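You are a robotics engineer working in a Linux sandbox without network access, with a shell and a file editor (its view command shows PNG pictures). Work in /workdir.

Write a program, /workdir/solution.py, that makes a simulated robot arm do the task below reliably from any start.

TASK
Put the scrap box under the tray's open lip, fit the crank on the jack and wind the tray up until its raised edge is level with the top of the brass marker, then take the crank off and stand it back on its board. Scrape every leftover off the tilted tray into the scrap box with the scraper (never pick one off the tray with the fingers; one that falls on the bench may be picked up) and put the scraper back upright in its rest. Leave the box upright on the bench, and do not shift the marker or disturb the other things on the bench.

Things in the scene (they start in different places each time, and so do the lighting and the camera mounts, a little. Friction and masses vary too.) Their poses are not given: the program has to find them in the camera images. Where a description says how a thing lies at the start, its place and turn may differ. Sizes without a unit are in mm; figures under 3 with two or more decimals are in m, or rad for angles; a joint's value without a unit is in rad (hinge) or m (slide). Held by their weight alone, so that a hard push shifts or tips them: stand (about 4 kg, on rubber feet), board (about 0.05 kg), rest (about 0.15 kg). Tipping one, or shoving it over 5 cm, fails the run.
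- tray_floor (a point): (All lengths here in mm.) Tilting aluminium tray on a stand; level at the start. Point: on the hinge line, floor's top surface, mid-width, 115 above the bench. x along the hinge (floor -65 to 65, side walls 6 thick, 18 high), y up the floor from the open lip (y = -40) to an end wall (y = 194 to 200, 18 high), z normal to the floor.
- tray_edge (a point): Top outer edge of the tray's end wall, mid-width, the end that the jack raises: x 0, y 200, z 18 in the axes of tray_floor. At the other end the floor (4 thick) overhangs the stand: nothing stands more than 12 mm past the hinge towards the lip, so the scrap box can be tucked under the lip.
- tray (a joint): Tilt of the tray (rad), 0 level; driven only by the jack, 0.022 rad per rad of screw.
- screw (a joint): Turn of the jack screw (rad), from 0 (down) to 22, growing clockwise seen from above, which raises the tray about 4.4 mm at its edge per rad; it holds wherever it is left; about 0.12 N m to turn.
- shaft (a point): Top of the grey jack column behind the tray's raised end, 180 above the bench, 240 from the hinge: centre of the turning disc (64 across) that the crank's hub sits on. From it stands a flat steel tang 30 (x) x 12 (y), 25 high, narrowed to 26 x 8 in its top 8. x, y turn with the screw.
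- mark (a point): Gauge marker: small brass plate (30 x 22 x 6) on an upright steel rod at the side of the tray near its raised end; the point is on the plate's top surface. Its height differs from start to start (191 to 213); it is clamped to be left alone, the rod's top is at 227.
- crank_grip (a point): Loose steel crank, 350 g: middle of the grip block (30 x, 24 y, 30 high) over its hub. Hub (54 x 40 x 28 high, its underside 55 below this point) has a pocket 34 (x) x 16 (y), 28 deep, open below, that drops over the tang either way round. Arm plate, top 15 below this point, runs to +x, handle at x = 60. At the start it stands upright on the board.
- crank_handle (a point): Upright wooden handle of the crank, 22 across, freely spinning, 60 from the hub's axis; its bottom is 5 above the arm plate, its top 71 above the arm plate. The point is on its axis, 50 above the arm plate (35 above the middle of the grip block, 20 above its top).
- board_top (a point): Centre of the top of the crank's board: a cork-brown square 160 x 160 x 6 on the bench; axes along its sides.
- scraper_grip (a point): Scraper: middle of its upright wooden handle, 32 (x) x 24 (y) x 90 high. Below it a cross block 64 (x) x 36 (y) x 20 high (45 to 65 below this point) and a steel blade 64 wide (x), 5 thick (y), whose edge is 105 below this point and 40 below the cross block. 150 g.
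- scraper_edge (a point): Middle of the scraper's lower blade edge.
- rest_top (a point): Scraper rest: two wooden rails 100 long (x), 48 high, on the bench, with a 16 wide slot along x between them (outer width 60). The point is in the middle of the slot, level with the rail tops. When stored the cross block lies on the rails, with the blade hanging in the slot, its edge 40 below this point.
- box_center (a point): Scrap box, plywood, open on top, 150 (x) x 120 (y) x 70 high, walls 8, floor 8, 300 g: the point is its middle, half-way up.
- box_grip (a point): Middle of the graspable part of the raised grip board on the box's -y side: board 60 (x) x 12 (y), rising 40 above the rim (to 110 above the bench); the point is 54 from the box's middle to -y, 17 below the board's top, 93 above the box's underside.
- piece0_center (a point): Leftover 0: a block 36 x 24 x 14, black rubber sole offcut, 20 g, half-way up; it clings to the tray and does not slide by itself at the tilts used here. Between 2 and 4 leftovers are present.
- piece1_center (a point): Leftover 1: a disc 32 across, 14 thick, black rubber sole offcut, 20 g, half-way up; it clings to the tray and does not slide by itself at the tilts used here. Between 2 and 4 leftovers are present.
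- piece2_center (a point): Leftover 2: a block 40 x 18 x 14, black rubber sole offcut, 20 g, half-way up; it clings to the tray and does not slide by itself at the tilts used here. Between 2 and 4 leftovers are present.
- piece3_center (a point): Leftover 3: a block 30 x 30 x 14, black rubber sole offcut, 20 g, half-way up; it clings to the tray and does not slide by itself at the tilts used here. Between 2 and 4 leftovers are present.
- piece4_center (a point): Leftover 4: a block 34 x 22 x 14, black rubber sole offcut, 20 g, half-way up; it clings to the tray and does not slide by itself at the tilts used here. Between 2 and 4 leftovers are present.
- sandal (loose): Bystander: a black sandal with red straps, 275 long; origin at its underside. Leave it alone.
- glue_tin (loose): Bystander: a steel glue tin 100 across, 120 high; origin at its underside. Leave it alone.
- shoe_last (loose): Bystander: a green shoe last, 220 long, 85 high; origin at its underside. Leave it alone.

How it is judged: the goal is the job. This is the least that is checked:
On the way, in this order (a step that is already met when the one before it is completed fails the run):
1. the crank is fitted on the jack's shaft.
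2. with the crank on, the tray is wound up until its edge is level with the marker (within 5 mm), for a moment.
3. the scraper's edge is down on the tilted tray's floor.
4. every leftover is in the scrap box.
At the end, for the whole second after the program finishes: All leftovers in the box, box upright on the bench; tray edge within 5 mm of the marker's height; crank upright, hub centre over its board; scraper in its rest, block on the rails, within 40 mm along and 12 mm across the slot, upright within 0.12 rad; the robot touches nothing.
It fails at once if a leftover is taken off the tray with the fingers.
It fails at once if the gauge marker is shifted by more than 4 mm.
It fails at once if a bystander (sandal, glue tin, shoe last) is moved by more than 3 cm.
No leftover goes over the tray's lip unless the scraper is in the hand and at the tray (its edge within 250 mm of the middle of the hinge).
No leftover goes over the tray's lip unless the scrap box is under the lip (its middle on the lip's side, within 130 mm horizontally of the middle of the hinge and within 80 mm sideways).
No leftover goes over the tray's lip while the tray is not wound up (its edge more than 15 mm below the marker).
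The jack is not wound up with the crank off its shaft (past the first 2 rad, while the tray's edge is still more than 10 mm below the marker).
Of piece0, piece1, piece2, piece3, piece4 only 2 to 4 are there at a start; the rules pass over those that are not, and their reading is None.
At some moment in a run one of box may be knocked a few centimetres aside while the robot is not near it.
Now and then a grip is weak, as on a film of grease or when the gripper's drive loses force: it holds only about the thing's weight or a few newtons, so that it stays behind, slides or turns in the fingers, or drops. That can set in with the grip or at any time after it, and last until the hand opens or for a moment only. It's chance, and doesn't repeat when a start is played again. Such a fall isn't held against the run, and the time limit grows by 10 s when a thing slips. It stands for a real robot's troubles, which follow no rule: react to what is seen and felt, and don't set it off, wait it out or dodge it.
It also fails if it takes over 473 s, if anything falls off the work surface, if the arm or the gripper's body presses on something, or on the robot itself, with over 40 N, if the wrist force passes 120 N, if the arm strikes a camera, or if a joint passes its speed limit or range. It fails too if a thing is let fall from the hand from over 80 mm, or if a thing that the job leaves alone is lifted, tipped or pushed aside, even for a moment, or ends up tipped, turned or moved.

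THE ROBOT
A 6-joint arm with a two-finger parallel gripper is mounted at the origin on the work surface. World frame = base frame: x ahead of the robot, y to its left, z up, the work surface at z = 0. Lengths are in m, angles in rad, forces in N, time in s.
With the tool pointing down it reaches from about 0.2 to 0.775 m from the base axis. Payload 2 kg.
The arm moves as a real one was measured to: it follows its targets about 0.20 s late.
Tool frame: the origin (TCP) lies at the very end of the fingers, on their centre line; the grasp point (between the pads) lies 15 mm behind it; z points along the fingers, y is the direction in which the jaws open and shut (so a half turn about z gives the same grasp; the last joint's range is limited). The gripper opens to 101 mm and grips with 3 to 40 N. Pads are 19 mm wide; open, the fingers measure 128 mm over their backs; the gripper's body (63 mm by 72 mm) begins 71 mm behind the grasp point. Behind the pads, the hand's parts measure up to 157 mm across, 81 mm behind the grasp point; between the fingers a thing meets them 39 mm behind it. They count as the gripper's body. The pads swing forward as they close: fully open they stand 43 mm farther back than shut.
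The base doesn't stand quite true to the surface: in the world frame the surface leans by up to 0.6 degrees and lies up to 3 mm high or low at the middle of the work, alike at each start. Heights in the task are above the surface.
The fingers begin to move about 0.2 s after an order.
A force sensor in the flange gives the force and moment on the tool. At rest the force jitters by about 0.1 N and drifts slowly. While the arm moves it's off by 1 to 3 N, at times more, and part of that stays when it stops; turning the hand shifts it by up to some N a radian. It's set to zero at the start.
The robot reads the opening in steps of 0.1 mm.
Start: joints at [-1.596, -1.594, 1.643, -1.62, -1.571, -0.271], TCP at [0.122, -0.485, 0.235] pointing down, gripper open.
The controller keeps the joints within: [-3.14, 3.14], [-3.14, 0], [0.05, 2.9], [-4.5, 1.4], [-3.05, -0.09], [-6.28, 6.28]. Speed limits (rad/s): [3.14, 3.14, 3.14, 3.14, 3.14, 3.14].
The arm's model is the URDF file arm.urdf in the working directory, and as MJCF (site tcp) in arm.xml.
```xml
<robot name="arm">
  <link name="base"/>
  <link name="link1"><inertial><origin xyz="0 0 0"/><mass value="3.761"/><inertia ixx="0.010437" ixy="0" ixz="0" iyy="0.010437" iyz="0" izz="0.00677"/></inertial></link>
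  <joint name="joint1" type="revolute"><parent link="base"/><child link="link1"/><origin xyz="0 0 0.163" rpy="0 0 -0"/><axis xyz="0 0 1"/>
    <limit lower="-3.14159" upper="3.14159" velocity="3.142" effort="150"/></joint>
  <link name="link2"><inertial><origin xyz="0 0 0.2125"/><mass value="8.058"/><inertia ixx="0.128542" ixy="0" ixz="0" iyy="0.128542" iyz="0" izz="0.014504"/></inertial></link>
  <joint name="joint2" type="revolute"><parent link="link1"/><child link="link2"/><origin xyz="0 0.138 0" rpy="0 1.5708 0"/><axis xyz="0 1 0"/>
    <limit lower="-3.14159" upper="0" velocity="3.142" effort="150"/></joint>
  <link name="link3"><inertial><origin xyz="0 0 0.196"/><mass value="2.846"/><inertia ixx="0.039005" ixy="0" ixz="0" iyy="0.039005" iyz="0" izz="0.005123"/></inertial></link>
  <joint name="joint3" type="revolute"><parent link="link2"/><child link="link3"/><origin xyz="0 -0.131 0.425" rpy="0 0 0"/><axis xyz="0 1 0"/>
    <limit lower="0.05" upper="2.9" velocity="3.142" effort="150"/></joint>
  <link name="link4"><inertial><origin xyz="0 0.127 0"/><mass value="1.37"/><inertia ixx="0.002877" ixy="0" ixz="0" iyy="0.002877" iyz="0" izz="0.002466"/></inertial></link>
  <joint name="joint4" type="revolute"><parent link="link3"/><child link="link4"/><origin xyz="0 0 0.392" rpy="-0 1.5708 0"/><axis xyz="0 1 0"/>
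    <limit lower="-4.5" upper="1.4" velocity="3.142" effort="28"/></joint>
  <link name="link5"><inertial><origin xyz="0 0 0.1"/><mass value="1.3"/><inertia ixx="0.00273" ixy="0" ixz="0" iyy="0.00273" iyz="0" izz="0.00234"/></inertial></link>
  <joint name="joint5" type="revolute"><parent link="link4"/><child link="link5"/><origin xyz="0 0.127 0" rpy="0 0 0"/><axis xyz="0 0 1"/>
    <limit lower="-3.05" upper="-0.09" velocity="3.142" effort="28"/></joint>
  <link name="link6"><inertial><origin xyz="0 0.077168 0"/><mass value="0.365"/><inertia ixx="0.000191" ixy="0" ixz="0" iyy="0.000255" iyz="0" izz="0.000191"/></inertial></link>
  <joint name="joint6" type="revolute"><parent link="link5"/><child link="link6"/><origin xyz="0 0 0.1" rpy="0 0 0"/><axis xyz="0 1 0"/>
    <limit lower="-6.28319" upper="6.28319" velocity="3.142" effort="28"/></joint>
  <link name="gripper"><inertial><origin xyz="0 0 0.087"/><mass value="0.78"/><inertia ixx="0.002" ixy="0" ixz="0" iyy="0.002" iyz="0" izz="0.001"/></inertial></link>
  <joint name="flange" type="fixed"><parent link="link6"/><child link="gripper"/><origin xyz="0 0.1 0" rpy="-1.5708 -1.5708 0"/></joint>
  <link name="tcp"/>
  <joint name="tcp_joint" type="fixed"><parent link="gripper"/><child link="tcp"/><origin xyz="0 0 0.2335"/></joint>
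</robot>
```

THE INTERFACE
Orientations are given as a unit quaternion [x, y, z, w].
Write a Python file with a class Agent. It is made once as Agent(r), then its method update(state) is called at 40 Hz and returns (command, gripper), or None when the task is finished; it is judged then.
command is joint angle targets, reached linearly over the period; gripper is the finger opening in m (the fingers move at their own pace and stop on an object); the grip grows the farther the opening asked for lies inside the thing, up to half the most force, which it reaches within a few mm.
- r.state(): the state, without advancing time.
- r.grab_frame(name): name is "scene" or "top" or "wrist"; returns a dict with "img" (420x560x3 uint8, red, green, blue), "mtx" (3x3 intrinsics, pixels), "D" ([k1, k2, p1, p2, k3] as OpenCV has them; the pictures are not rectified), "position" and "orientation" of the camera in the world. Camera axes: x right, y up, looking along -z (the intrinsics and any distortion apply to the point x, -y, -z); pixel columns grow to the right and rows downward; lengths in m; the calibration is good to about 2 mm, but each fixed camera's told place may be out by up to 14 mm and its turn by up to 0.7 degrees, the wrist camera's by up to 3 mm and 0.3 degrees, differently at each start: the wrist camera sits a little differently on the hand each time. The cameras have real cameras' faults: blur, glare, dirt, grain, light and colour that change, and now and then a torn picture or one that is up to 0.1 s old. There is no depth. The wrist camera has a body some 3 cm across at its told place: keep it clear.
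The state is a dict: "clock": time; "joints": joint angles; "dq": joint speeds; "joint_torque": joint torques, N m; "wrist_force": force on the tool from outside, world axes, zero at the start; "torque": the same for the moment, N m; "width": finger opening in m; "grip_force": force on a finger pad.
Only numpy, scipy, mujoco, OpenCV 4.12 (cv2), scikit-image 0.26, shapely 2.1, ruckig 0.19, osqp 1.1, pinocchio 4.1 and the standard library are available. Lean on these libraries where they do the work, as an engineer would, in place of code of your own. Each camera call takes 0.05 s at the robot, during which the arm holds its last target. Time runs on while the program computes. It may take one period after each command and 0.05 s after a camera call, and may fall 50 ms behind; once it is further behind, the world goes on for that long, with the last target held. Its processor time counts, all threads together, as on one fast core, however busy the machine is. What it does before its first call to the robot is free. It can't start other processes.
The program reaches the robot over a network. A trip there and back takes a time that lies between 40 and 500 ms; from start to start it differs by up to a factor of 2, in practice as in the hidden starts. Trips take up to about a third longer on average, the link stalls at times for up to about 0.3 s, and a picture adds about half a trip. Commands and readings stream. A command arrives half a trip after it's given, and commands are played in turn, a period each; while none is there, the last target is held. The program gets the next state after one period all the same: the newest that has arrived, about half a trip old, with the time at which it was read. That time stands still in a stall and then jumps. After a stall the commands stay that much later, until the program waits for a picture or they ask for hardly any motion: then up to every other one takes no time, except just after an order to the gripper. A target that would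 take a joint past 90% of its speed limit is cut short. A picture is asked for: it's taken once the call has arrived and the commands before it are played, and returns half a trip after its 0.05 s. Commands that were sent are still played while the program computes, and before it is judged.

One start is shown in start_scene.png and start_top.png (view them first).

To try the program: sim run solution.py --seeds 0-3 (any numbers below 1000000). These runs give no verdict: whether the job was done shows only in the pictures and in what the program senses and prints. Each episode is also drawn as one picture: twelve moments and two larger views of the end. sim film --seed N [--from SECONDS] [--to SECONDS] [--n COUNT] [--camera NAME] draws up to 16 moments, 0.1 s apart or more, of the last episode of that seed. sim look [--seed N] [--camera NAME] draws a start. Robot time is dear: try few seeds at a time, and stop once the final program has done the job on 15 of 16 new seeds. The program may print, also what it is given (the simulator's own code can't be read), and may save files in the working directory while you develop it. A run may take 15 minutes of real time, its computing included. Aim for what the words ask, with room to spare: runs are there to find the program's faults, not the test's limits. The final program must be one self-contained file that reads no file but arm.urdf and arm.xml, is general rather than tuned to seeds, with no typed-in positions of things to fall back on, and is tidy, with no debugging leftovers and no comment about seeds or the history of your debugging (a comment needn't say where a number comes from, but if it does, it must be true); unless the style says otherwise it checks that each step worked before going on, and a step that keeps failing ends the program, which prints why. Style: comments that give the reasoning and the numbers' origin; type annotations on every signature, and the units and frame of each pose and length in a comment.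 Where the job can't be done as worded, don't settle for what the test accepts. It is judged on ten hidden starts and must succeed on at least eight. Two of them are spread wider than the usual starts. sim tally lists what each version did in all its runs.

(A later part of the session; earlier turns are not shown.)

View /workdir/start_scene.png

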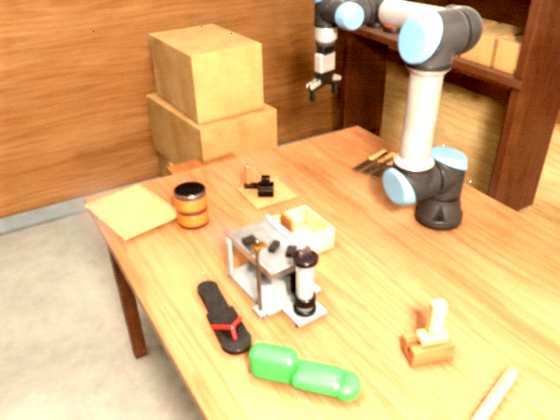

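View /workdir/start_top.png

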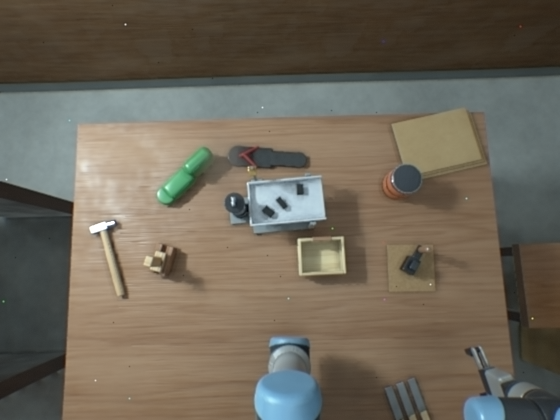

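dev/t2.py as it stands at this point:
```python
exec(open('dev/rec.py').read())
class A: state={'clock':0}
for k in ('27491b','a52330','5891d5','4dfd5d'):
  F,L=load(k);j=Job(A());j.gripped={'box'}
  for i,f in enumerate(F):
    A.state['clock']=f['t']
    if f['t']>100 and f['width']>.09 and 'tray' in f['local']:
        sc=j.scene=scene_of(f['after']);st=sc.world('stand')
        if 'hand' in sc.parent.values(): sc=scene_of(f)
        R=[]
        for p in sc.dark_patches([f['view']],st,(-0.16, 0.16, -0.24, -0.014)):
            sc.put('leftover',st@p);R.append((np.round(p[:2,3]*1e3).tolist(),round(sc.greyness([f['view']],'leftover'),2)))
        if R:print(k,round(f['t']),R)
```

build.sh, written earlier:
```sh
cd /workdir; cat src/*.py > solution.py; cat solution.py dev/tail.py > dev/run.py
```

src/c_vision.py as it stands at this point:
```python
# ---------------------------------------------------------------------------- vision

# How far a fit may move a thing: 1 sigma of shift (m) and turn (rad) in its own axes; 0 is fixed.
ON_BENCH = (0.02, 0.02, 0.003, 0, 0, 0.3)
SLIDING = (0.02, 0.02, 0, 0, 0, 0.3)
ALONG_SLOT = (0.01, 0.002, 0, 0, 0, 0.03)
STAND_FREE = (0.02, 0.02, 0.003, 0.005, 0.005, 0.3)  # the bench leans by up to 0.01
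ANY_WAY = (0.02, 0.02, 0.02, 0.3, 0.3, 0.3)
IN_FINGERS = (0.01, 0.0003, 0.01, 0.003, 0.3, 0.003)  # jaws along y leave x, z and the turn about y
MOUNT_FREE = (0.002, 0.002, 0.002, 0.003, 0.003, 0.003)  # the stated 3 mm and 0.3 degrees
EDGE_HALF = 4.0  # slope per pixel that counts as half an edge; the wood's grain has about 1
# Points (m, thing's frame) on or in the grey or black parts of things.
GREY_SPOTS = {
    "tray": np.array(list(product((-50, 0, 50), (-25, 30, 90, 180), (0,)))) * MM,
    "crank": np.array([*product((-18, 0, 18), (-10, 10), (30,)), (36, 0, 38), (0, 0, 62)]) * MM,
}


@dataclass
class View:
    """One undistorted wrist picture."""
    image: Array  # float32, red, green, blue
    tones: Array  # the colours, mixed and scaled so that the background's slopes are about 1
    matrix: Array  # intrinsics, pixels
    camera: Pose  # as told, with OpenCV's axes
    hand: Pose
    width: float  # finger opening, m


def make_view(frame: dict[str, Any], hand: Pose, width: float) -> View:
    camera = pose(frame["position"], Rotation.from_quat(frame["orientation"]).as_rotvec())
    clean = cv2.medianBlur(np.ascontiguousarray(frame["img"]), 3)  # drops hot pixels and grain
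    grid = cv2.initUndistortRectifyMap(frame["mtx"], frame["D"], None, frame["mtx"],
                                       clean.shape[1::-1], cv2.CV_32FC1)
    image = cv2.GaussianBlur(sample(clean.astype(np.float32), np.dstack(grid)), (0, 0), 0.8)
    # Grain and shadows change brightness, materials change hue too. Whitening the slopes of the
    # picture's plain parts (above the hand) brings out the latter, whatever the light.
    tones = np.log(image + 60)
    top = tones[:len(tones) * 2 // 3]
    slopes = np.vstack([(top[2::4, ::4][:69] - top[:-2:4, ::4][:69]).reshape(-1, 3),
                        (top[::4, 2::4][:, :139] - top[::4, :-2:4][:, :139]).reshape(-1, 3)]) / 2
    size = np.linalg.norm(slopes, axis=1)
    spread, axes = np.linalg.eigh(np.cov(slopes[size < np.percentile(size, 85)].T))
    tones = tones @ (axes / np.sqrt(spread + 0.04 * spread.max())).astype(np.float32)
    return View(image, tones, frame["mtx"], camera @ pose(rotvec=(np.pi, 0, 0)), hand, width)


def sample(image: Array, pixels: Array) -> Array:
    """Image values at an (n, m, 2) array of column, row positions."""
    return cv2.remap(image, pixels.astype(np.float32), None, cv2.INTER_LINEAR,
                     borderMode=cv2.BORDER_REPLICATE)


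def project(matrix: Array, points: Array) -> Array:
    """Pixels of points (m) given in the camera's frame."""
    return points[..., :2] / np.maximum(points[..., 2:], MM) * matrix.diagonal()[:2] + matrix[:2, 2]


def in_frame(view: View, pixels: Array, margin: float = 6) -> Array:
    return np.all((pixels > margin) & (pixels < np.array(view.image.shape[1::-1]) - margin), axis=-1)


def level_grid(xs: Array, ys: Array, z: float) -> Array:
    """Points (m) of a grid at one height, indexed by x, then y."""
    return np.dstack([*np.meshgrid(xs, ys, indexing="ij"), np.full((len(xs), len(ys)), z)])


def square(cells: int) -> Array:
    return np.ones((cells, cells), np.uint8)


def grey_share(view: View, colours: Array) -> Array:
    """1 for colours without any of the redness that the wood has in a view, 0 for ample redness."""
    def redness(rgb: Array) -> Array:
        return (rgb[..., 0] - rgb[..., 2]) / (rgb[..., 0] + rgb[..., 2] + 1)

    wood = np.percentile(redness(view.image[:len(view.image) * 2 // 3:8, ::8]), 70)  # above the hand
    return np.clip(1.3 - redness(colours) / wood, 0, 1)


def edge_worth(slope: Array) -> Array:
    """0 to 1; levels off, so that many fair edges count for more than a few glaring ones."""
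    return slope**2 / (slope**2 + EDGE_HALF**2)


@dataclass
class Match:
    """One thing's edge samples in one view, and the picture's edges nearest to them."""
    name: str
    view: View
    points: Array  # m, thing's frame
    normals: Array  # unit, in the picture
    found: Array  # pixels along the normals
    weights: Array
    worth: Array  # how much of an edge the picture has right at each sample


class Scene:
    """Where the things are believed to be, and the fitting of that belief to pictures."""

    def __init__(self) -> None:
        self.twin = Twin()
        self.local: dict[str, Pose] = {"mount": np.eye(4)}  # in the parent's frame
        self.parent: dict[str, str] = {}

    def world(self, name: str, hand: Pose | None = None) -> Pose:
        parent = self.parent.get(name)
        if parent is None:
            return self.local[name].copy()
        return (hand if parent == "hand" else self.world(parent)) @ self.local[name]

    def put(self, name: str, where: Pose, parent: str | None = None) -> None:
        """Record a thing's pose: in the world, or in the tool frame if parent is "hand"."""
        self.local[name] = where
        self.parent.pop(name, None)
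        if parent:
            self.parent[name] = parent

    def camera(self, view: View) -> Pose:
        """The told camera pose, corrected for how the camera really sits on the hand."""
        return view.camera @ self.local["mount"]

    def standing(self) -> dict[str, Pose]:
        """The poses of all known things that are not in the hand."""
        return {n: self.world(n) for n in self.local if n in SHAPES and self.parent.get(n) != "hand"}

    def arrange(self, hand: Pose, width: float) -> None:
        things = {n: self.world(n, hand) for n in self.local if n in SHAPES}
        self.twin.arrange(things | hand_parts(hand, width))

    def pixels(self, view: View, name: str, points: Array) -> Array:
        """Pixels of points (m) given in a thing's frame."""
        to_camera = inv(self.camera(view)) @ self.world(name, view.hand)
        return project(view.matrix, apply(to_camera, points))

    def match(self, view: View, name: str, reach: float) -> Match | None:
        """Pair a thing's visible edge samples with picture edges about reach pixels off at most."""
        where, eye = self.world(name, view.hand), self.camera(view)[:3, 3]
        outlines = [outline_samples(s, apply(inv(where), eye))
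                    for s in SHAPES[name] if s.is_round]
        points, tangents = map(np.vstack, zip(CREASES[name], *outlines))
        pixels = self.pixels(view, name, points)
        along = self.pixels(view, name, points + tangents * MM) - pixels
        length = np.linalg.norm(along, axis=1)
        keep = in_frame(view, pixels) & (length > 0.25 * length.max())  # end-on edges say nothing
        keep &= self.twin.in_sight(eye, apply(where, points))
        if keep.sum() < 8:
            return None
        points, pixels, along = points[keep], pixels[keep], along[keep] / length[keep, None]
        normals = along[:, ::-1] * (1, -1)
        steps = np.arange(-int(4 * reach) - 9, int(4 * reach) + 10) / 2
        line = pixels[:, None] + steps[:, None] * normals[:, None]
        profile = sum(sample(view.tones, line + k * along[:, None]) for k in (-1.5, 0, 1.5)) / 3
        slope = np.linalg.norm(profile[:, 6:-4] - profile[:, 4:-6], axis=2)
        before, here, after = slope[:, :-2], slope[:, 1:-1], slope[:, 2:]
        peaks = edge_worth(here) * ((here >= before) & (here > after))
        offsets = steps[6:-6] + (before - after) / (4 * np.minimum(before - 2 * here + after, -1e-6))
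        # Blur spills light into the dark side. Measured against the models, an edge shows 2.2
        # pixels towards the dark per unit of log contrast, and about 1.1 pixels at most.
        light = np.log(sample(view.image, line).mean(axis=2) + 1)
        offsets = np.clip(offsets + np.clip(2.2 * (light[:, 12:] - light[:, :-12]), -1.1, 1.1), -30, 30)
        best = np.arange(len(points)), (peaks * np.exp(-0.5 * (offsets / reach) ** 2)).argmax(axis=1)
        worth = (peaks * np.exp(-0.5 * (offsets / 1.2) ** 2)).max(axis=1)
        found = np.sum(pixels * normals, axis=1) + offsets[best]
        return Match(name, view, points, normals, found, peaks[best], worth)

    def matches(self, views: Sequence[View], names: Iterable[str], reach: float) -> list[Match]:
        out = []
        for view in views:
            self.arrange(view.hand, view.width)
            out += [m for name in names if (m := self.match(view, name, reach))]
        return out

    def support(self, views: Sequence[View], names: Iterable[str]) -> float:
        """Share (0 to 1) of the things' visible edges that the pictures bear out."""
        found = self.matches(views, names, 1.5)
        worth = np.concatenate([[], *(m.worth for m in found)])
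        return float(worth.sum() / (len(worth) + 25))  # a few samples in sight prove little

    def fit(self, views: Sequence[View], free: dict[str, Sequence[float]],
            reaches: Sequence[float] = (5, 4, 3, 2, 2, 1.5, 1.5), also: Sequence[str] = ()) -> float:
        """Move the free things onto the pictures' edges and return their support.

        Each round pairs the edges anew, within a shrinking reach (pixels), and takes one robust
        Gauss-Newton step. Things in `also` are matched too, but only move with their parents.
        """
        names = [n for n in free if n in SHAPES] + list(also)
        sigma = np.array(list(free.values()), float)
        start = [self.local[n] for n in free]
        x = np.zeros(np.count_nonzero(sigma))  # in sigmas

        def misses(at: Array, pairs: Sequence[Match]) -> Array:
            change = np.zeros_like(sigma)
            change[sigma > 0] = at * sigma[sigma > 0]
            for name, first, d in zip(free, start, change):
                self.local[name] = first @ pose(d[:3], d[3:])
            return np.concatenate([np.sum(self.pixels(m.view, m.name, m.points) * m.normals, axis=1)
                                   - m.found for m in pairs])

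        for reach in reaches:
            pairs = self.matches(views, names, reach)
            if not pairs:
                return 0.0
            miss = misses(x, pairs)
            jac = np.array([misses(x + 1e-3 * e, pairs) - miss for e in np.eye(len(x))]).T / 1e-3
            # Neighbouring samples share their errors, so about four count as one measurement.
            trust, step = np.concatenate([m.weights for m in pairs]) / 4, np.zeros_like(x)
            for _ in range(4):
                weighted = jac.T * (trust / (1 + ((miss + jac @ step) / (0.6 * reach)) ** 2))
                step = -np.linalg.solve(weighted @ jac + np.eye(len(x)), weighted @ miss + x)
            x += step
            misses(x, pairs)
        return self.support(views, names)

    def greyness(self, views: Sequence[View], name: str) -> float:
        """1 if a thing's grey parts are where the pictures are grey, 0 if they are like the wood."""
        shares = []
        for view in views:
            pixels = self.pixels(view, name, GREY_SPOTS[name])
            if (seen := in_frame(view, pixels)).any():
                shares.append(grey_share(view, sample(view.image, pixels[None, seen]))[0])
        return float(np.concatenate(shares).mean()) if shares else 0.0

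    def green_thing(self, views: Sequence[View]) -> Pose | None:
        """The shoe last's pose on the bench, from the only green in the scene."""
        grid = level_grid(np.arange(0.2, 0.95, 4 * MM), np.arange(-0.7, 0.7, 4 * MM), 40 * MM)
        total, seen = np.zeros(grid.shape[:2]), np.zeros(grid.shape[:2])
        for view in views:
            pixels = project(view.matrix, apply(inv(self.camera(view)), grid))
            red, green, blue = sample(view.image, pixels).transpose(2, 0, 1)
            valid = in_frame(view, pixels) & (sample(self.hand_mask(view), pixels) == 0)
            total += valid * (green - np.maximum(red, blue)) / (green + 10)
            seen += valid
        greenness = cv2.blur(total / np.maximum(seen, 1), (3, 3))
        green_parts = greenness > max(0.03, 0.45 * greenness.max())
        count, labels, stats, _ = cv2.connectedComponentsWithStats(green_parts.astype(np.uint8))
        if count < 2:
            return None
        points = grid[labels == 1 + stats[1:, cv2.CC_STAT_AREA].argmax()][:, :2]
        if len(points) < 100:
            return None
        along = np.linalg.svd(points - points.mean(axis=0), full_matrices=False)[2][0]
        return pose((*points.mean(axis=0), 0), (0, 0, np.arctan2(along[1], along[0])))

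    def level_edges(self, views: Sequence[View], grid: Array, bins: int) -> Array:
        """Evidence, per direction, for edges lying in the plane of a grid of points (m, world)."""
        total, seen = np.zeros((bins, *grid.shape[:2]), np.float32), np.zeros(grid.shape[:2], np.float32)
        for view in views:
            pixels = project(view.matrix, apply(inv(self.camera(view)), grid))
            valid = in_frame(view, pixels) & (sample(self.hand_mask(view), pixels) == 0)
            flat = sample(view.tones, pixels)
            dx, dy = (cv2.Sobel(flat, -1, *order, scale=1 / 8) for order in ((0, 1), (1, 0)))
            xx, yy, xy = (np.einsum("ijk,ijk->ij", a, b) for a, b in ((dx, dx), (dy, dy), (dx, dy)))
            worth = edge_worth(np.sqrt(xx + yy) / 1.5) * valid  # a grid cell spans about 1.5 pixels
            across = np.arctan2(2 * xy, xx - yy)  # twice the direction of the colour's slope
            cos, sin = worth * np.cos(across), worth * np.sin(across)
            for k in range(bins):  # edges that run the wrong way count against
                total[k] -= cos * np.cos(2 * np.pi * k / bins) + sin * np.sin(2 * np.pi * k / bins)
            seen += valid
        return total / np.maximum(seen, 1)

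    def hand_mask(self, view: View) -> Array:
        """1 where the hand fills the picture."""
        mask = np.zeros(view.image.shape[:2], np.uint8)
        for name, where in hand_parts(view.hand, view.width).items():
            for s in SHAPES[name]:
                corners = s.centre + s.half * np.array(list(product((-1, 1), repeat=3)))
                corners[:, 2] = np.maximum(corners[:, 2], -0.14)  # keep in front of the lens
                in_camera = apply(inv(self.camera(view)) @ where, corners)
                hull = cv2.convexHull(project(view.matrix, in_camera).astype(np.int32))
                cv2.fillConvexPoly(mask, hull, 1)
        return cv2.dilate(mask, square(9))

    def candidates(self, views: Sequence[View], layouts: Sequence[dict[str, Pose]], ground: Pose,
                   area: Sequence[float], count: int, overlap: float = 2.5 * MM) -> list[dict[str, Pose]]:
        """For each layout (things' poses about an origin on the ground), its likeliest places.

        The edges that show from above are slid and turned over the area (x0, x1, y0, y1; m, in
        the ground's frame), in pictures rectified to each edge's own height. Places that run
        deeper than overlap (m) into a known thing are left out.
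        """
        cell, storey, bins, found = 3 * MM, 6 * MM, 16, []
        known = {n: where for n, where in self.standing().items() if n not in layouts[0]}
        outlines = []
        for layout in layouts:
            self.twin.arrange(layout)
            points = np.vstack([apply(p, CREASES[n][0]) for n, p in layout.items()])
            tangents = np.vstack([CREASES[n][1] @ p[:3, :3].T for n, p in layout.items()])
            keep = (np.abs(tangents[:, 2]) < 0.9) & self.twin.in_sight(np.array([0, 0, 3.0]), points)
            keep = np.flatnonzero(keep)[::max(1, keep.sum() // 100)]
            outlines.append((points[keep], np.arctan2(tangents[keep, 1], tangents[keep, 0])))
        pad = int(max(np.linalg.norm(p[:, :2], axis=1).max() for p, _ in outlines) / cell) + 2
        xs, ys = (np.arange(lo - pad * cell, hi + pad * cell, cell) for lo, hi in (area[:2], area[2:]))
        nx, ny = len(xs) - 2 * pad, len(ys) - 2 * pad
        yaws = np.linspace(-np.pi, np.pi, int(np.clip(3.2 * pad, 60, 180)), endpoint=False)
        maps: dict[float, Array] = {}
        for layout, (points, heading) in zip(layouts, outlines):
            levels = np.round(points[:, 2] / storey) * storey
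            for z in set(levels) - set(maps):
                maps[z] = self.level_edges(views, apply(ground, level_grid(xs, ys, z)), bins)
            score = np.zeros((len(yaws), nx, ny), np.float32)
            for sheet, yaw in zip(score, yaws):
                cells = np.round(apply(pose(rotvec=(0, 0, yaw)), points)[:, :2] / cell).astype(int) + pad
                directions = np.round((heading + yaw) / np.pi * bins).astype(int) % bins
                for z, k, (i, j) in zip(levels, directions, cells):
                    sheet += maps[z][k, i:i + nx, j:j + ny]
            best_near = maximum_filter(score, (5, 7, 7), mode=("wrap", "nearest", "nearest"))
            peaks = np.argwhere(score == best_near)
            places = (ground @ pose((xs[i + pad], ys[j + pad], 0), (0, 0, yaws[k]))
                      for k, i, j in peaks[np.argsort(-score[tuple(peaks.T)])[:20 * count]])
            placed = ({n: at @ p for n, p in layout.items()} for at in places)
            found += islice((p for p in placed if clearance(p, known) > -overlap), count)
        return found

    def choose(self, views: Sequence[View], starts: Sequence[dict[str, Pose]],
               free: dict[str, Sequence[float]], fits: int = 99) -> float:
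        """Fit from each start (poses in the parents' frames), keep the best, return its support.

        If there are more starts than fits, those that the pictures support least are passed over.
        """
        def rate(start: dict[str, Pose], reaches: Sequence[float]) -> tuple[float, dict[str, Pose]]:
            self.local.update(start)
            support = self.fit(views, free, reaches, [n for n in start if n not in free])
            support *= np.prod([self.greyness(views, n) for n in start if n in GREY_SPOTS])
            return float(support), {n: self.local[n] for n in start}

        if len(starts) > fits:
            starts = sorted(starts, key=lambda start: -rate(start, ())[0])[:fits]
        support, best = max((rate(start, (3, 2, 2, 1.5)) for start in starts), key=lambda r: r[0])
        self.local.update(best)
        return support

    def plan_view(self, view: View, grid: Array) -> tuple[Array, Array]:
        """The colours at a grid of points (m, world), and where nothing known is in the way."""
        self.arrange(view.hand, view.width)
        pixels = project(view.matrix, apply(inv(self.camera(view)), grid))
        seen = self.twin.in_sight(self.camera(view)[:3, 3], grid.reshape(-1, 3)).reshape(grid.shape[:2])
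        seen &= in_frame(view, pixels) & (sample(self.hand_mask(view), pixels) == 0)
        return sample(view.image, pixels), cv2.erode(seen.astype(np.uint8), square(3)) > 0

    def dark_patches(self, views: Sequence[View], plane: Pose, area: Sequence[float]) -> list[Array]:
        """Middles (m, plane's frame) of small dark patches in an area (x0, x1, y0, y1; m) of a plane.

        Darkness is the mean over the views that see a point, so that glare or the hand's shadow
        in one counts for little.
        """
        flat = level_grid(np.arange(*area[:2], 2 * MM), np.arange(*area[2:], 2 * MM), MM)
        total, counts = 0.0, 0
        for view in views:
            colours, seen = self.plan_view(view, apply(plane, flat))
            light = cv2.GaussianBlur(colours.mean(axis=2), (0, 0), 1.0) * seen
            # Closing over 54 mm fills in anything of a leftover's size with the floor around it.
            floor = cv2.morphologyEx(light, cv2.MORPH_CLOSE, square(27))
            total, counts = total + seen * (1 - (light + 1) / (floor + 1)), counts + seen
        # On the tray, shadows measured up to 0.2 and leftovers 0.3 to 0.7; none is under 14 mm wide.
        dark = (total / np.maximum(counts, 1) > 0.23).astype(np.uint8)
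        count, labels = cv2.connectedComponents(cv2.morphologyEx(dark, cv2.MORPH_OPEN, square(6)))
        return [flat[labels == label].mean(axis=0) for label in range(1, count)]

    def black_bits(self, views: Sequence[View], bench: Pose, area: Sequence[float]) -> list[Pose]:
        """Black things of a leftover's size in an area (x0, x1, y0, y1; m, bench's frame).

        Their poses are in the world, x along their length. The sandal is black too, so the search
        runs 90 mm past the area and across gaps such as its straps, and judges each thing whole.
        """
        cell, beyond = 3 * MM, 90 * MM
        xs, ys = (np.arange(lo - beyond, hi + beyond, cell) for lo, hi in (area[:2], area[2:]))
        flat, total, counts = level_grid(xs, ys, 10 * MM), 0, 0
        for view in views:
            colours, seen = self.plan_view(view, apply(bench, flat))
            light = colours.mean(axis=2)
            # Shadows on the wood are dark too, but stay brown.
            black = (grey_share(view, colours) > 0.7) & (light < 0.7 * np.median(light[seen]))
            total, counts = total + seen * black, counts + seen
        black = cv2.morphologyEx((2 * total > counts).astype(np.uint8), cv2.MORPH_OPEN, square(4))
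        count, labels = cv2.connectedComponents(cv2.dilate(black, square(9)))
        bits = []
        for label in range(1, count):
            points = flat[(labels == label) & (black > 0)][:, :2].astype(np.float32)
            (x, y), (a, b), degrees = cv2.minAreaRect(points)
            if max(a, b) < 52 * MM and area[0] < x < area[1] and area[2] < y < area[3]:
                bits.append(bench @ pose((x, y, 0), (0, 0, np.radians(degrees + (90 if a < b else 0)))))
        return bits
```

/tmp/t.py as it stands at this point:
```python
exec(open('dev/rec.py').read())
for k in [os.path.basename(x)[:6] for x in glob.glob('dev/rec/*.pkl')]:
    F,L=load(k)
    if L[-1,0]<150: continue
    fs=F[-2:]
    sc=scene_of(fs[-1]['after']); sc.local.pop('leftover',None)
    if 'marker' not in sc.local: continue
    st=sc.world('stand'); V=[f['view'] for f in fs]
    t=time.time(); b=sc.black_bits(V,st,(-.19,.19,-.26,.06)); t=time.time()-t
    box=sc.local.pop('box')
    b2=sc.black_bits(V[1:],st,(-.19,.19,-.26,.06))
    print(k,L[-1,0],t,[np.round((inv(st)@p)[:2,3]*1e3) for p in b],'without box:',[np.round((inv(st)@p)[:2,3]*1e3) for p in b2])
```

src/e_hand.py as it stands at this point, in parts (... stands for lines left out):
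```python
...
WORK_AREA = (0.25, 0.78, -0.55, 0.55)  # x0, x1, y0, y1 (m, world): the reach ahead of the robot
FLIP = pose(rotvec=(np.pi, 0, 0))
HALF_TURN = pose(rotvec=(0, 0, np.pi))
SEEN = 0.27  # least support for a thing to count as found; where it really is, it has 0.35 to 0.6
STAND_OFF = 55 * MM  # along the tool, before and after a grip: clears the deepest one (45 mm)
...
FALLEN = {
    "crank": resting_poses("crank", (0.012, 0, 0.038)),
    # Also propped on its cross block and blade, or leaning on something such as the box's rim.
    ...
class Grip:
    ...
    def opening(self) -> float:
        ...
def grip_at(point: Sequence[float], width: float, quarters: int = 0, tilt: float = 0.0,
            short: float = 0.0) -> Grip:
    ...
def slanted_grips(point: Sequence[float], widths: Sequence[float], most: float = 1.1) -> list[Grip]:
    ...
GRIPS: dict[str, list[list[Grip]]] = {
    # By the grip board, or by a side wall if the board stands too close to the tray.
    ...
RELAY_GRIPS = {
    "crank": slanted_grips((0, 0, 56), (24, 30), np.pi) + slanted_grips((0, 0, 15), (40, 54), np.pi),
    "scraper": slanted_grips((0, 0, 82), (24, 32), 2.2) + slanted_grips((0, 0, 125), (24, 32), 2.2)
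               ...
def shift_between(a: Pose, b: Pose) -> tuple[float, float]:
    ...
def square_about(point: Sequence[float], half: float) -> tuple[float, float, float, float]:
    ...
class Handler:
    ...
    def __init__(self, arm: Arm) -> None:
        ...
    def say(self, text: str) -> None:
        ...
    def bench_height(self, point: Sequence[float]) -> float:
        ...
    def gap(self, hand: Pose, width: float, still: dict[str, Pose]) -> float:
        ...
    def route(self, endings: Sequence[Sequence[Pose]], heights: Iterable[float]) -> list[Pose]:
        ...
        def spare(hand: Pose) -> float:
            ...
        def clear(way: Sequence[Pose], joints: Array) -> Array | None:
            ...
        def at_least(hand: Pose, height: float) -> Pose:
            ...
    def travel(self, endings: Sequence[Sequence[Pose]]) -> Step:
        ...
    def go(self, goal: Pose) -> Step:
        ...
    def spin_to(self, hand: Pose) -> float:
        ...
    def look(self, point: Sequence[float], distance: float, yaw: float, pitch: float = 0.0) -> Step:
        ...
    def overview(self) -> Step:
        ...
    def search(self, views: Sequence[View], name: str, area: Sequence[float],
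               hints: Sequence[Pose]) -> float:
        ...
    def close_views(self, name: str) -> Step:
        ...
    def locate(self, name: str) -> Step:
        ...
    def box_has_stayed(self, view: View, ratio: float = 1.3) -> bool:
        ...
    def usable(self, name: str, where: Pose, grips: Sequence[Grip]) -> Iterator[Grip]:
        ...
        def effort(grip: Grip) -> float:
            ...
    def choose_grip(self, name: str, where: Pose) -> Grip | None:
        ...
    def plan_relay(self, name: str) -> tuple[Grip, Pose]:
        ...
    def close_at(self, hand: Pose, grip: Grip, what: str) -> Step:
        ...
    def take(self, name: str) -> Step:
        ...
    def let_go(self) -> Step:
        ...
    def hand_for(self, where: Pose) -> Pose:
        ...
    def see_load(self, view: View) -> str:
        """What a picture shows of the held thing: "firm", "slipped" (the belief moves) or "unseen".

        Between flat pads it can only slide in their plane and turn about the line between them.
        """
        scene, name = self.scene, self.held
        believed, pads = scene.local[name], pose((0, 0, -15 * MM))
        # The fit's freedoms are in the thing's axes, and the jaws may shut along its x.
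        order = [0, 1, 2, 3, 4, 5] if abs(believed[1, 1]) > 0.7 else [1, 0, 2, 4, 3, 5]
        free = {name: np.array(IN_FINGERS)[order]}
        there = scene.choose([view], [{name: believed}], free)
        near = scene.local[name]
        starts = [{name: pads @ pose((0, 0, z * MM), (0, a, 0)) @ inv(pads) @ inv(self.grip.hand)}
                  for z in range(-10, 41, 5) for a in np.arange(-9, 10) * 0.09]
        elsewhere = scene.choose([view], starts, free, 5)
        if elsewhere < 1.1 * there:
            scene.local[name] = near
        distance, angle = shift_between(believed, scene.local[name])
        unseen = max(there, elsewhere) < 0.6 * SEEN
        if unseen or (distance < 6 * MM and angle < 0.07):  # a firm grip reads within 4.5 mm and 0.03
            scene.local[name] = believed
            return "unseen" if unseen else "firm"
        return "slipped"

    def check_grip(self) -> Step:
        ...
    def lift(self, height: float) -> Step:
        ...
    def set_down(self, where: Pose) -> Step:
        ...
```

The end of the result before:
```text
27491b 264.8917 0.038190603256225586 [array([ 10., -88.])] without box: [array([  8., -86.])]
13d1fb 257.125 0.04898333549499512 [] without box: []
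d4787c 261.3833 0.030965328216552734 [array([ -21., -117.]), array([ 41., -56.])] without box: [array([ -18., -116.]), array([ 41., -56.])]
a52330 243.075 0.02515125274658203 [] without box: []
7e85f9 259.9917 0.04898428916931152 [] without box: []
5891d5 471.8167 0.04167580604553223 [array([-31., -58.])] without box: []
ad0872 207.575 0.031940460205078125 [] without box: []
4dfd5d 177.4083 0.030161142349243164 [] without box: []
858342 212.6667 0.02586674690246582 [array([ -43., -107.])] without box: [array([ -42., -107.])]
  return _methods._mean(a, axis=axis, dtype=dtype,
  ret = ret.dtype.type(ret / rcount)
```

```bash
cd /workdir && python - <<'E'
p='src/c_vision.py'; s=open(p).read()
s=s.replace("flat, total, counts = level_grid(xs, ys, 10 * MM), 0, 0","flat, total, counts = level_grid(xs, ys, 6 * MM), 0, 0  # low enough for the box's floor to hide")
s=s.replace('''            light = colours.mean(axis=2)
            # Shadows on the wood are dark too, but stay brown.
            black = (grey_share(view, colours) > 0.7) & (light < 0.7 * np.median(light[seen]))
''','''            dark = colours.mean(axis=2) < 0.7 * np.median(upper_part(view.image)[::8, ::8].mean(axis=2))
            black = dark & (grey_share(view, colours) > 0.7)  # shadows on the wood stay brown
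''')
s=s.replace("redness(view.image[:len(view.image) * 2 // 3:8, ::8]), 70)  # above the hand","redness(upper_part(view.image)[::8, ::8]), 70)")
s=s.replace('''    top = tones[:len(tones) * 2 // 3]
    slopes = np.vstack([(top[2::4, ::4][:69] - top[:-2:4, ::4][:69]).reshape(-1, 3),
                        (top[::4, 2::4][:, :139] - top[::4, :-2:4][:, :139]).reshape(-1, 3)]) / 2
''','''    top = upper_part(tones)
    slopes = np.vstack([(top[2::4, ::4] - top[:-2:4, ::4]).reshape(-1, 3),
                        (top[::4, 2::4] - top[::4, :-2:4]).reshape(-1, 3)]) / 2
''').replace("picture's plain parts (above the hand) brings","picture's plain parts brings")
s=s.replace('''def sample(image''','''def upper_part(image: Array) -> Array:
    """The part of a wrist picture that the hand leaves free."""
    return image[:len(image) * 2 // 3]


def sample(image''')
open(p,'w').write(s)
E
sh dev/build.sh; python /tmp/t.py
cat > /tmp/t2.py <<'E'
exec(open('dev/rec.py').read())
for k in ('858342','d4787c','7e85f9','27491b','ad0872','13d1fb'):
    F,L=load(k)
    res=[]
    for f in F:
        sc=scene_of(f)
        if 'marker' not in sc.local or turn_of(sc.local['tray'])[0]<.05: continue
        if sc.parent.get('crank')=='hand': continue
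        t0=sc.local['tray'].copy()
        s=sc.fit([f['view']],{'tray':(0,0,0,.02,0,0)})
        if s>.25: res.append((round(f['t']),round(float((apply(sc.local['tray'],TRAY_EDGE)[2]-sc.local['marker'][2,3])*1e3),1)))
    print(k,res)
E
python /tmp/t2.py
```

```text
27491b 264.8917 0.03541922569274902 [] without box: [array([  9., -88.])]
13d1fb 257.125 0.0482175350189209 [] without box: []
d4787c 261.3833 0.024414539337158203 [] without box: [array([ -18., -116.]), array([ 41., -56.])]
a52330 243.075 0.025818586349487305 [] without box: []
7e85f9 259.9917 0.024854421615600586 [] without box: []
5891d5 471.8167 0.02559947967529297 [] without box: []
ad0872 207.575 0.022320985794067383 [] without box: []
4dfd5d 177.4083 0.03561878204345703 [] without box: []
858342 212.6667 0.035233497619628906 [] without box: [array([ -42., -107.])]
858342 [(97, -0.6), (100, -0.1), (103, -0.6), (105, -1.4), (131, 0.6), (148, -1.0), (160, 0.2), (165, -0.5), (168, 0.4), (179, 0.2), (184, -0.3), (186, -0.1), (210, -3.2), (212, 0.2)]
d4787c [(101, -0.8), (104, -0.0), (107, -0.6), (110, -0.6), (139, -2.8), (159, -2.1), (172, 0.9), (178, -1.2), (181, -2.2), (193, 0.5), (199, -0.4), (202, 0.3), (209, 2.5), (227, -2.8), (229, 0.7), (238, -3.2), (240, 0.3), (248, -3.0), (251, 0.4), (259, -3.1), (261, 0.6)]
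7e85f9 [(129, 0.4), (132, 0.0), (135, -0.5), (138, -0.7), (166, -3.5), (185, -0.3), (198, 0.5), (204, -0.8), (207, -0.4), (219, 0.9), (220, 0.9), (226, 0.7), (228, 0.7), (230, 0.7), (257, -1.4), (259, 0.9)]
27491b [(104, -0.1), (106, 0.6), (110, -0.7), (113, -0.4), (142, 1.3), (155, 0.9), (173, -1.0), (187, 0.3), (192, -1.0), (196, -1.4), (208, 0.9), (213, -0.4), (216, -0.5), (219, -0.6), (230, 0.6), (236, -0.6), (239, -0.8), (263, 1.1), (265, -1.6)]
ad0872 []
13d1fb []
```

```bash
cd /workdir && grep -n "slipped\|setback\|unseen" dev/log_[68].txt; cat > /tmp/t2.py <<'E'
exec(open('dev/rec.py').read())
for k in ('858342','d4787c','7e85f9','27491b'):
    F,L=load(k)
    res=[]
    for f in F:
        sc=scene_of(f)
        for n in ('scraper','crank','box'):
          if sc.parent.get(n)=='hand':
            b=sc.local[n].copy()
            s=sc.choose([f['view']],[{n:b}],{n:IN_FINGERS})
            d=inv(b)@sc.local[n]
            print(k,n,round(f['t']),round(s,2),np.round(b[:3,3]*1e3,1),np.round(d[:3,3]*1e3,1),np.round(turn_of(d)[1],3))
E
python /tmp/t2.py
```

```text
dev/log_8.txt:16:    [ 67.6 s] #see_load [0.34, 0.57] crank slipped [-3.6, -0.2, -18.0, -0.0, 2.8, -0.0]
dev/log_8.txt:17:    [ 69.3 s] #see_load [0.33, 0.55] crank slipped [-3.7, -0.1, -17.2, -0.0, 3.0, 0.0]
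dev/log_8.txt:18:    [ 69.3 s] setback: the crank has slipped in the fingers
dev/log_8.txt:42:    [218.7 s] #see_load [0.52, 0.47] scraper slipped [0.7, -0.3, -6.0, 0.1, 1.2, 0.0]
dev/log_8.txt:46:    [225.9 s] #see_load [0.47, 0.45] scraper slipped [0.8, -0.4, -6.0, 0.2, 1.1, 0.0]
858342 box 36 0.48 [ 0. 54. 78.] [-0.7 -0.1 -0.1] 0.014
858342 crank 56 0.45 [ 0. -0. 43.] [ 0.6 -0.3 -2. ] -0.021
858342 crank 62 0.44 [ 0. -0. 43.] [0.7 0.  1.7] -0.004
858342 crank 111 0.47 [ 0. -0. 43.] [-0.6  0.   0.3] 0.004
858342 crank 118 0.52 [ 0. -0. 43.] [ 0.2 -0.3 -2.2] -0.01
858342 scraper 141 0.4 [  0.  -0. 105.] [ 0.3 -0.1  0.1] -0.009
858342 scraper 148 0.42 [  0.  -0. 105.] [0.1 0.3 1.8] 0.003
858342 scraper 160 0.25 [  0.   -0.  104.2] [ 1.3 -0.1 -1. ] -0.029
858342 scraper 165 0.32 [  0.   -0.  104.2] [1.2 0.3 1. ] -0.014
858342 scraper 168 0.48 [  0.   -0.  104.2] [-0.1  0.3  1.6] -0.004
858342 scraper 179 0.33 [  0.   -0.  104.7] [ 1.5 -0.  -0.3] -0.025
858342 scraper 184 0.39 [  0.   -0.  104.7] [0.8 0.4 0.9] -0.013
858342 scraper 186 0.45 [  0.   -0.  104.7] [0.9 0.4 2.3] -0.009
858342 scraper 194 0.42 [  0.   -0.  104.7] [ 0.2 -0.1 -1.3] -0.014
d4787c box 38 0.49 [ 0. 54. 78.] [-0.3 -0.   0.6] 0.012
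d4787c crank 61 0.52 [ 0. -0. 43.] [-0.   0.1 -0.5] -0.003
d4787c crank 68 0.46 [ 0. -0. 43.] [0.8 0.1 1.2] -0.006
d4787c crank 117 0.41 [ 0. -0. 43.] [ 0.  -0.1 -1.6] 0.021
d4787c crank 125 0.44 [ 0. -0. 43.] [ 0.  0. -4.] 0.01
d4787c scraper 150 0.51 [ -0.  -0. 105.] [1.1 0.  1. ] -0.013
d4787c scraper 159 0.45 [ -0.  -0. 105.] [ 0.9 -0.2  2.9] -0.02
d4787c scraper 172 0.37 [ -0.   -0.  103.9] [ 0.  -0.1  1.3] -0.007
d4787c scraper 178 0.43 [ -0.   -0.  103.9] [ 0.9 -0.2  2.2] -0.019
d4787c scraper 181 0.46 [ -0.   -0.  103.9] [ 0.6 -0.3  2. ] -0.016
d4787c scraper 193 0.44 [ -0.   -0.  104.3] [ 0.6 -0.2  3.2] -0.02
d4787c scraper 199 0.45 [ -0.   -0.  104.3] [ 0.7 -0.3  3.4] -0.022
d4787c scraper 202 0.43 [ -0.   -0.  104.3] [ 0.8 -0.3  2.5] -0.018
d4787c scraper 209 0.5 [ -0.   -0.  104.3] [ 0.5 -0.2  1.6] -0.015
7e85f9 box 42 0.53 [  0. -54.  78.] [ 0.5  0.4 -1.1] -0.005
7e85f9 crank 68 0.34 [ 0. -0. 43.] [ 0.7  0.  -0.4] -0.016
7e85f9 crank 69 0.33 [ 0. -0. 43.] [0.3 0.1 1.8] -0.003
7e85f9 crank 72 0.56 [-3.7  0.1 60.2] [ 0.1 -0.1 -0.7] -0.002
7e85f9 crank 85 0.52 [ 0. -0. 43.] [-1.7 -0.  -2.3] 0.01
7e85f9 crank 91 0.53 [ 0. -0. 43.] [-0.5  0.1  0.3] 0.004
7e85f9 crank 145 0.49 [ 0. -0. 43.] [-0.3  0.3 -0.8] 0.007
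7e85f9 crank 151 0.51 [ 0. -0. 43.] [-1.   0.  -2.6] 0.009
7e85f9 scraper 177 0.44 [ -0.  -0. 105.] [ 1.1 -0.3 -2.7] -0.007
7e85f9 scraper 185 0.49 [ -0.  -0. 105.] [ 0.  -0.3  1.4] -0.011
7e85f9 scraper 198 0.37 [ -0.   -0.  106.2] [ 1.1 -0.2 -0.6] -0.009
7e85f9 scraper 204 0.4 [ -0.   -0.  106.2] [ 0.8 -0.4 -0.1] -0.011
7e85f9 scraper 207 0.47 [ -0.   -0.  106.2] [-0.4 -0.4  2.9] -0.006
7e85f9 scraper 219 0.52 [ -0.   -0.  106.7] [ 0.7 -0.3 -6.1] 0.021
7e85f9 scraper 220 0.53 [ -0.   -0.  106.7] [ 0.7 -0.4 -5.4] 0.019
7e85f9 scraper 226 0.47 [ -0.   -0.  106.7] [ 0.8 -0.4 -5.8] 0.02
7e85f9 scraper 228 0.47 [ -0.   -0.  106.7] [ 0.8 -0.4 -5.8] 0.02
7e85f9 scraper 230 0.45 [ -0.   -0.  106.7] [ 0.1 -0.4  2.2] -0.008
7e85f9 scraper 238 0.49 [ -0.   -0.  106.7] [-0.9 -0.2  2.7] -0.003
27491b crank 58 0.51 [ 0. -0. 43.] [-0.3  0.2 -1. ] 0.004
27491b crank 67 0.47 [ 0. -0. 43.] [-0.2  0.1  0.5] 0.003
27491b crank 120 0.47 [ 0. -0. 43.] [0.1 0.3 0.1] 0.003
27491b crank 128 0.51 [ 0. -0. 43.] [ 0.6  0.2 -1.1] -0.001
27491b scraper 166 0.5 [ -0.  -0. 105.] [-0.2 -0.2  3.1] -0.0
27491b scraper 173 0.52 [ -0.  -0. 105.] [-0.3 -0.3  3.9] -0.004
27491b scraper 187 0.46 [ -0.  -0. 102.] [ 0.6 -0.2  1. ] -0.005
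27491b scraper 192 0.34 [ -0.  -0. 102.] [ 0.2 -0.2  0.1] -0.0
27491b scraper 196 0.51 [ -0.  -0. 102.] [ 0.1 -0.4  0.8] -0.005
27491b scraper 208 0.49 [ -0.   -0.  102.7] [ 0.2 -0.3  1.3] -0.005
27491b scraper 213 0.39 [ -0.   -0.  102.7] [ 0.2 -0.2  0.3] 0.0
27491b scraper 216 0.43 [ -0.   -0.  102.7] [ 0.1 -0.4  1.2] -0.003
27491b scraper 219 0.5 [ -0.   -0.  102.7] [ 0.1 -0.4  1. ] -0.003
27491b scraper 230 0.45 [ -0.   -0.  102.5] [ 0.2 -0.4  1.7] -0.006
27491b scraper 236 0.4 [ -0.   -0.  102.5] [ 0.2 -0.3  0.3] 0.0
27491b scraper 239 0.43 [ -0.   -0.  102.5] [ 0.1 -0.4  1.2] -0.004
27491b scraper 245 0.52 [ -0.   -0.  102.5] [-0.4 -0.2  0. ] 0.005
```

```bash
cd /workdir && sed -i 's/(distance < 6 \* MM and angle < 0.07):  # a firm grip reads within 4.5 mm and 0.03/(distance < 8 * MM and angle < 0.07):  # firm grips read up to 6 mm and 0.03 off/' src/e_hand.py && sh dev/build.sh && (cat dev/run.py; echo; echo 'BOX_PLACE = pose((-48 * MM, -78 * MM, 0))') > dev/stray.py && (sim run dev/stray.py --seeds 6 > dev/log_stray.txt 2>&1 & sim run dev/run.py --seeds 21 > dev/log_21.txt 2>&1 & sim run dev/run.py --seeds 22 > dev/log_22.txt 2>&1 & wait); tail -22 dev/log_stray.txt; grep -v "#" dev/log_21.txt dev/log_22.txt -h; sim tally | tail -4
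```

```text
    [137.8 s] #search [0.44, 0.45] rest [502.0, 334.1, -0.1, 0.0, 0.0, 162.8]
    [142.8 s] #see_load [0.4, 0.41] scraper firm 
    [149.3 s] #see_load [0.47, 0.47] scraper firm 
    [159.1 s] #see_load [0.3, 0.31] scraper firm 
    [159.1 s] #search [0.34, 0.34] box [544.5, -202.5, 2.6, 0.0, 0.0, -2.7]
    [159.1 s] #stayed True there 0.34
    [164.3 s] #see_load [0.35, 0.37] scraper firm 
    [166.9 s] #see_load [0.49, 0.52] scraper firm 
    [175.7 s] #see_load [0.32, 0.32] scraper firm 
    [175.7 s] #search [0.49, 0.49] box [544.8, -202.4, 2.6, 0.0, 0.0, -2.5]
    [175.7 s] #stayed True there 0.49
    [181.0 s] #see_load [0.41, 0.38] scraper firm 
    [183.3 s] #see_load [0.41, 0.42] scraper firm 
    [191.2 s] #see_load [0.4, 0.42] scraper firm 
    [204.8 s] #search [0.49, 0.49] scraper [501.4, 335.2, 7.9, 0.0, 0.0, 164.1]
    [204.8 s] #search [0.46, 0.46] rest [502.2, 333.9, -0.1, 0.0, 0.0, 162.6]
    [209.5 s] the tray's edge is -1.7 mm from the marker's height
    [209.5 s] clear tray: done
    [209.5 s] #search [0.51, 0.51] box [545.0, -202.0, 2.6, 0.0, 0.0, -2.4]
    [209.5 s] gather strays: done
seed 6 drawn, picture: /workdir/pics/film_29_6.png
1 run
seed 21: ran (240.24 s, 26.64 s of it while the program computed)
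  peaks (forces smoothed over 0.04 s; joint_speed as a share of its limit): {'wrist_N': 64.31, 'joint_speed': 0.59}
  printed:
    REC dev/rec/46a371.pkl
    [ 10.6 s] survey: done
    [ 30.8 s] the marker is 205.6 mm high
    [ 30.8 s] measure stand: done
    [ 67.5 s] place box: done
    [121.0 s] the tray's edge is +0.4 mm from the marker's height
    [121.0 s] raise tray: done
    [150.1 s] stow crank: done
    [238.0 s] the tray's edge is -0.8 mm from the marker's height
    [238.0 s] clear tray: done
    [238.0 s] gather strays: done
seed 21 drawn, picture: /workdir/pics/film_31_21.png
1 run
seed 22: ran (466.08 s, 37.76 s of it while the program computed)
  peaks (forces smoothed over 0.04 s; joint_speed as a share of its limit): {'wrist_N': 27.23, 'joint_speed': 0.59}
  printed:
    REC dev/rec/989516.pkl
    [ 10.6 s] survey: done
    [ 32.2 s] the marker is 200.5 mm high
    [ 32.2 s] measure stand: done
    [ 53.1 s] place box: done
    [108.1 s] the tray's edge is -0.5 mm from the marker's height
    [108.1 s] raise tray: done
    [140.8 s] stow crank: done
    [205.0 s] 2 leftover(s) still on the tray
    [227.9 s] 3 leftover(s) still on the tray
    [250.4 s] 2 leftover(s) still on the tray
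    [272.9 s] 1 leftover(s) still on the tray
    [323.7 s] the tray's edge is -0.7 mm from the marker's height
    [323.7 s] 2 leftover(s) still on the tray
    [394.2 s] the tray's edge is -0.7 mm from the marker's height
    [394.2 s] 1 leftover(s) still on the tray
    [463.8 s] the tray's edge is -1.0 mm from the marker's height
    [463.8 s] clear tray: done
    [463.8 s] gather strays: done
seed 22 drawn, picture: /workdir/pics/film_30_22.png
1 run
version 13, dev/run.py: 3 runs, on seeds 6-8; peak wrist force 57 N, highest fall 62 mm, largest shift of a thing to be left alone 5 mm
version 14, dev/stray.py: 1 runs, on seeds 6; peak wrist force 25 N, highest fall 58 mm, largest shift of a thing to be left alone 0 mm
version 15, dev/run.py: 2 runs, on seeds 21-22; peak wrist force 64 N, highest fall 51 mm, largest shift of a thing to be left alone 0 mm
The program as it stands hasn't run.
```

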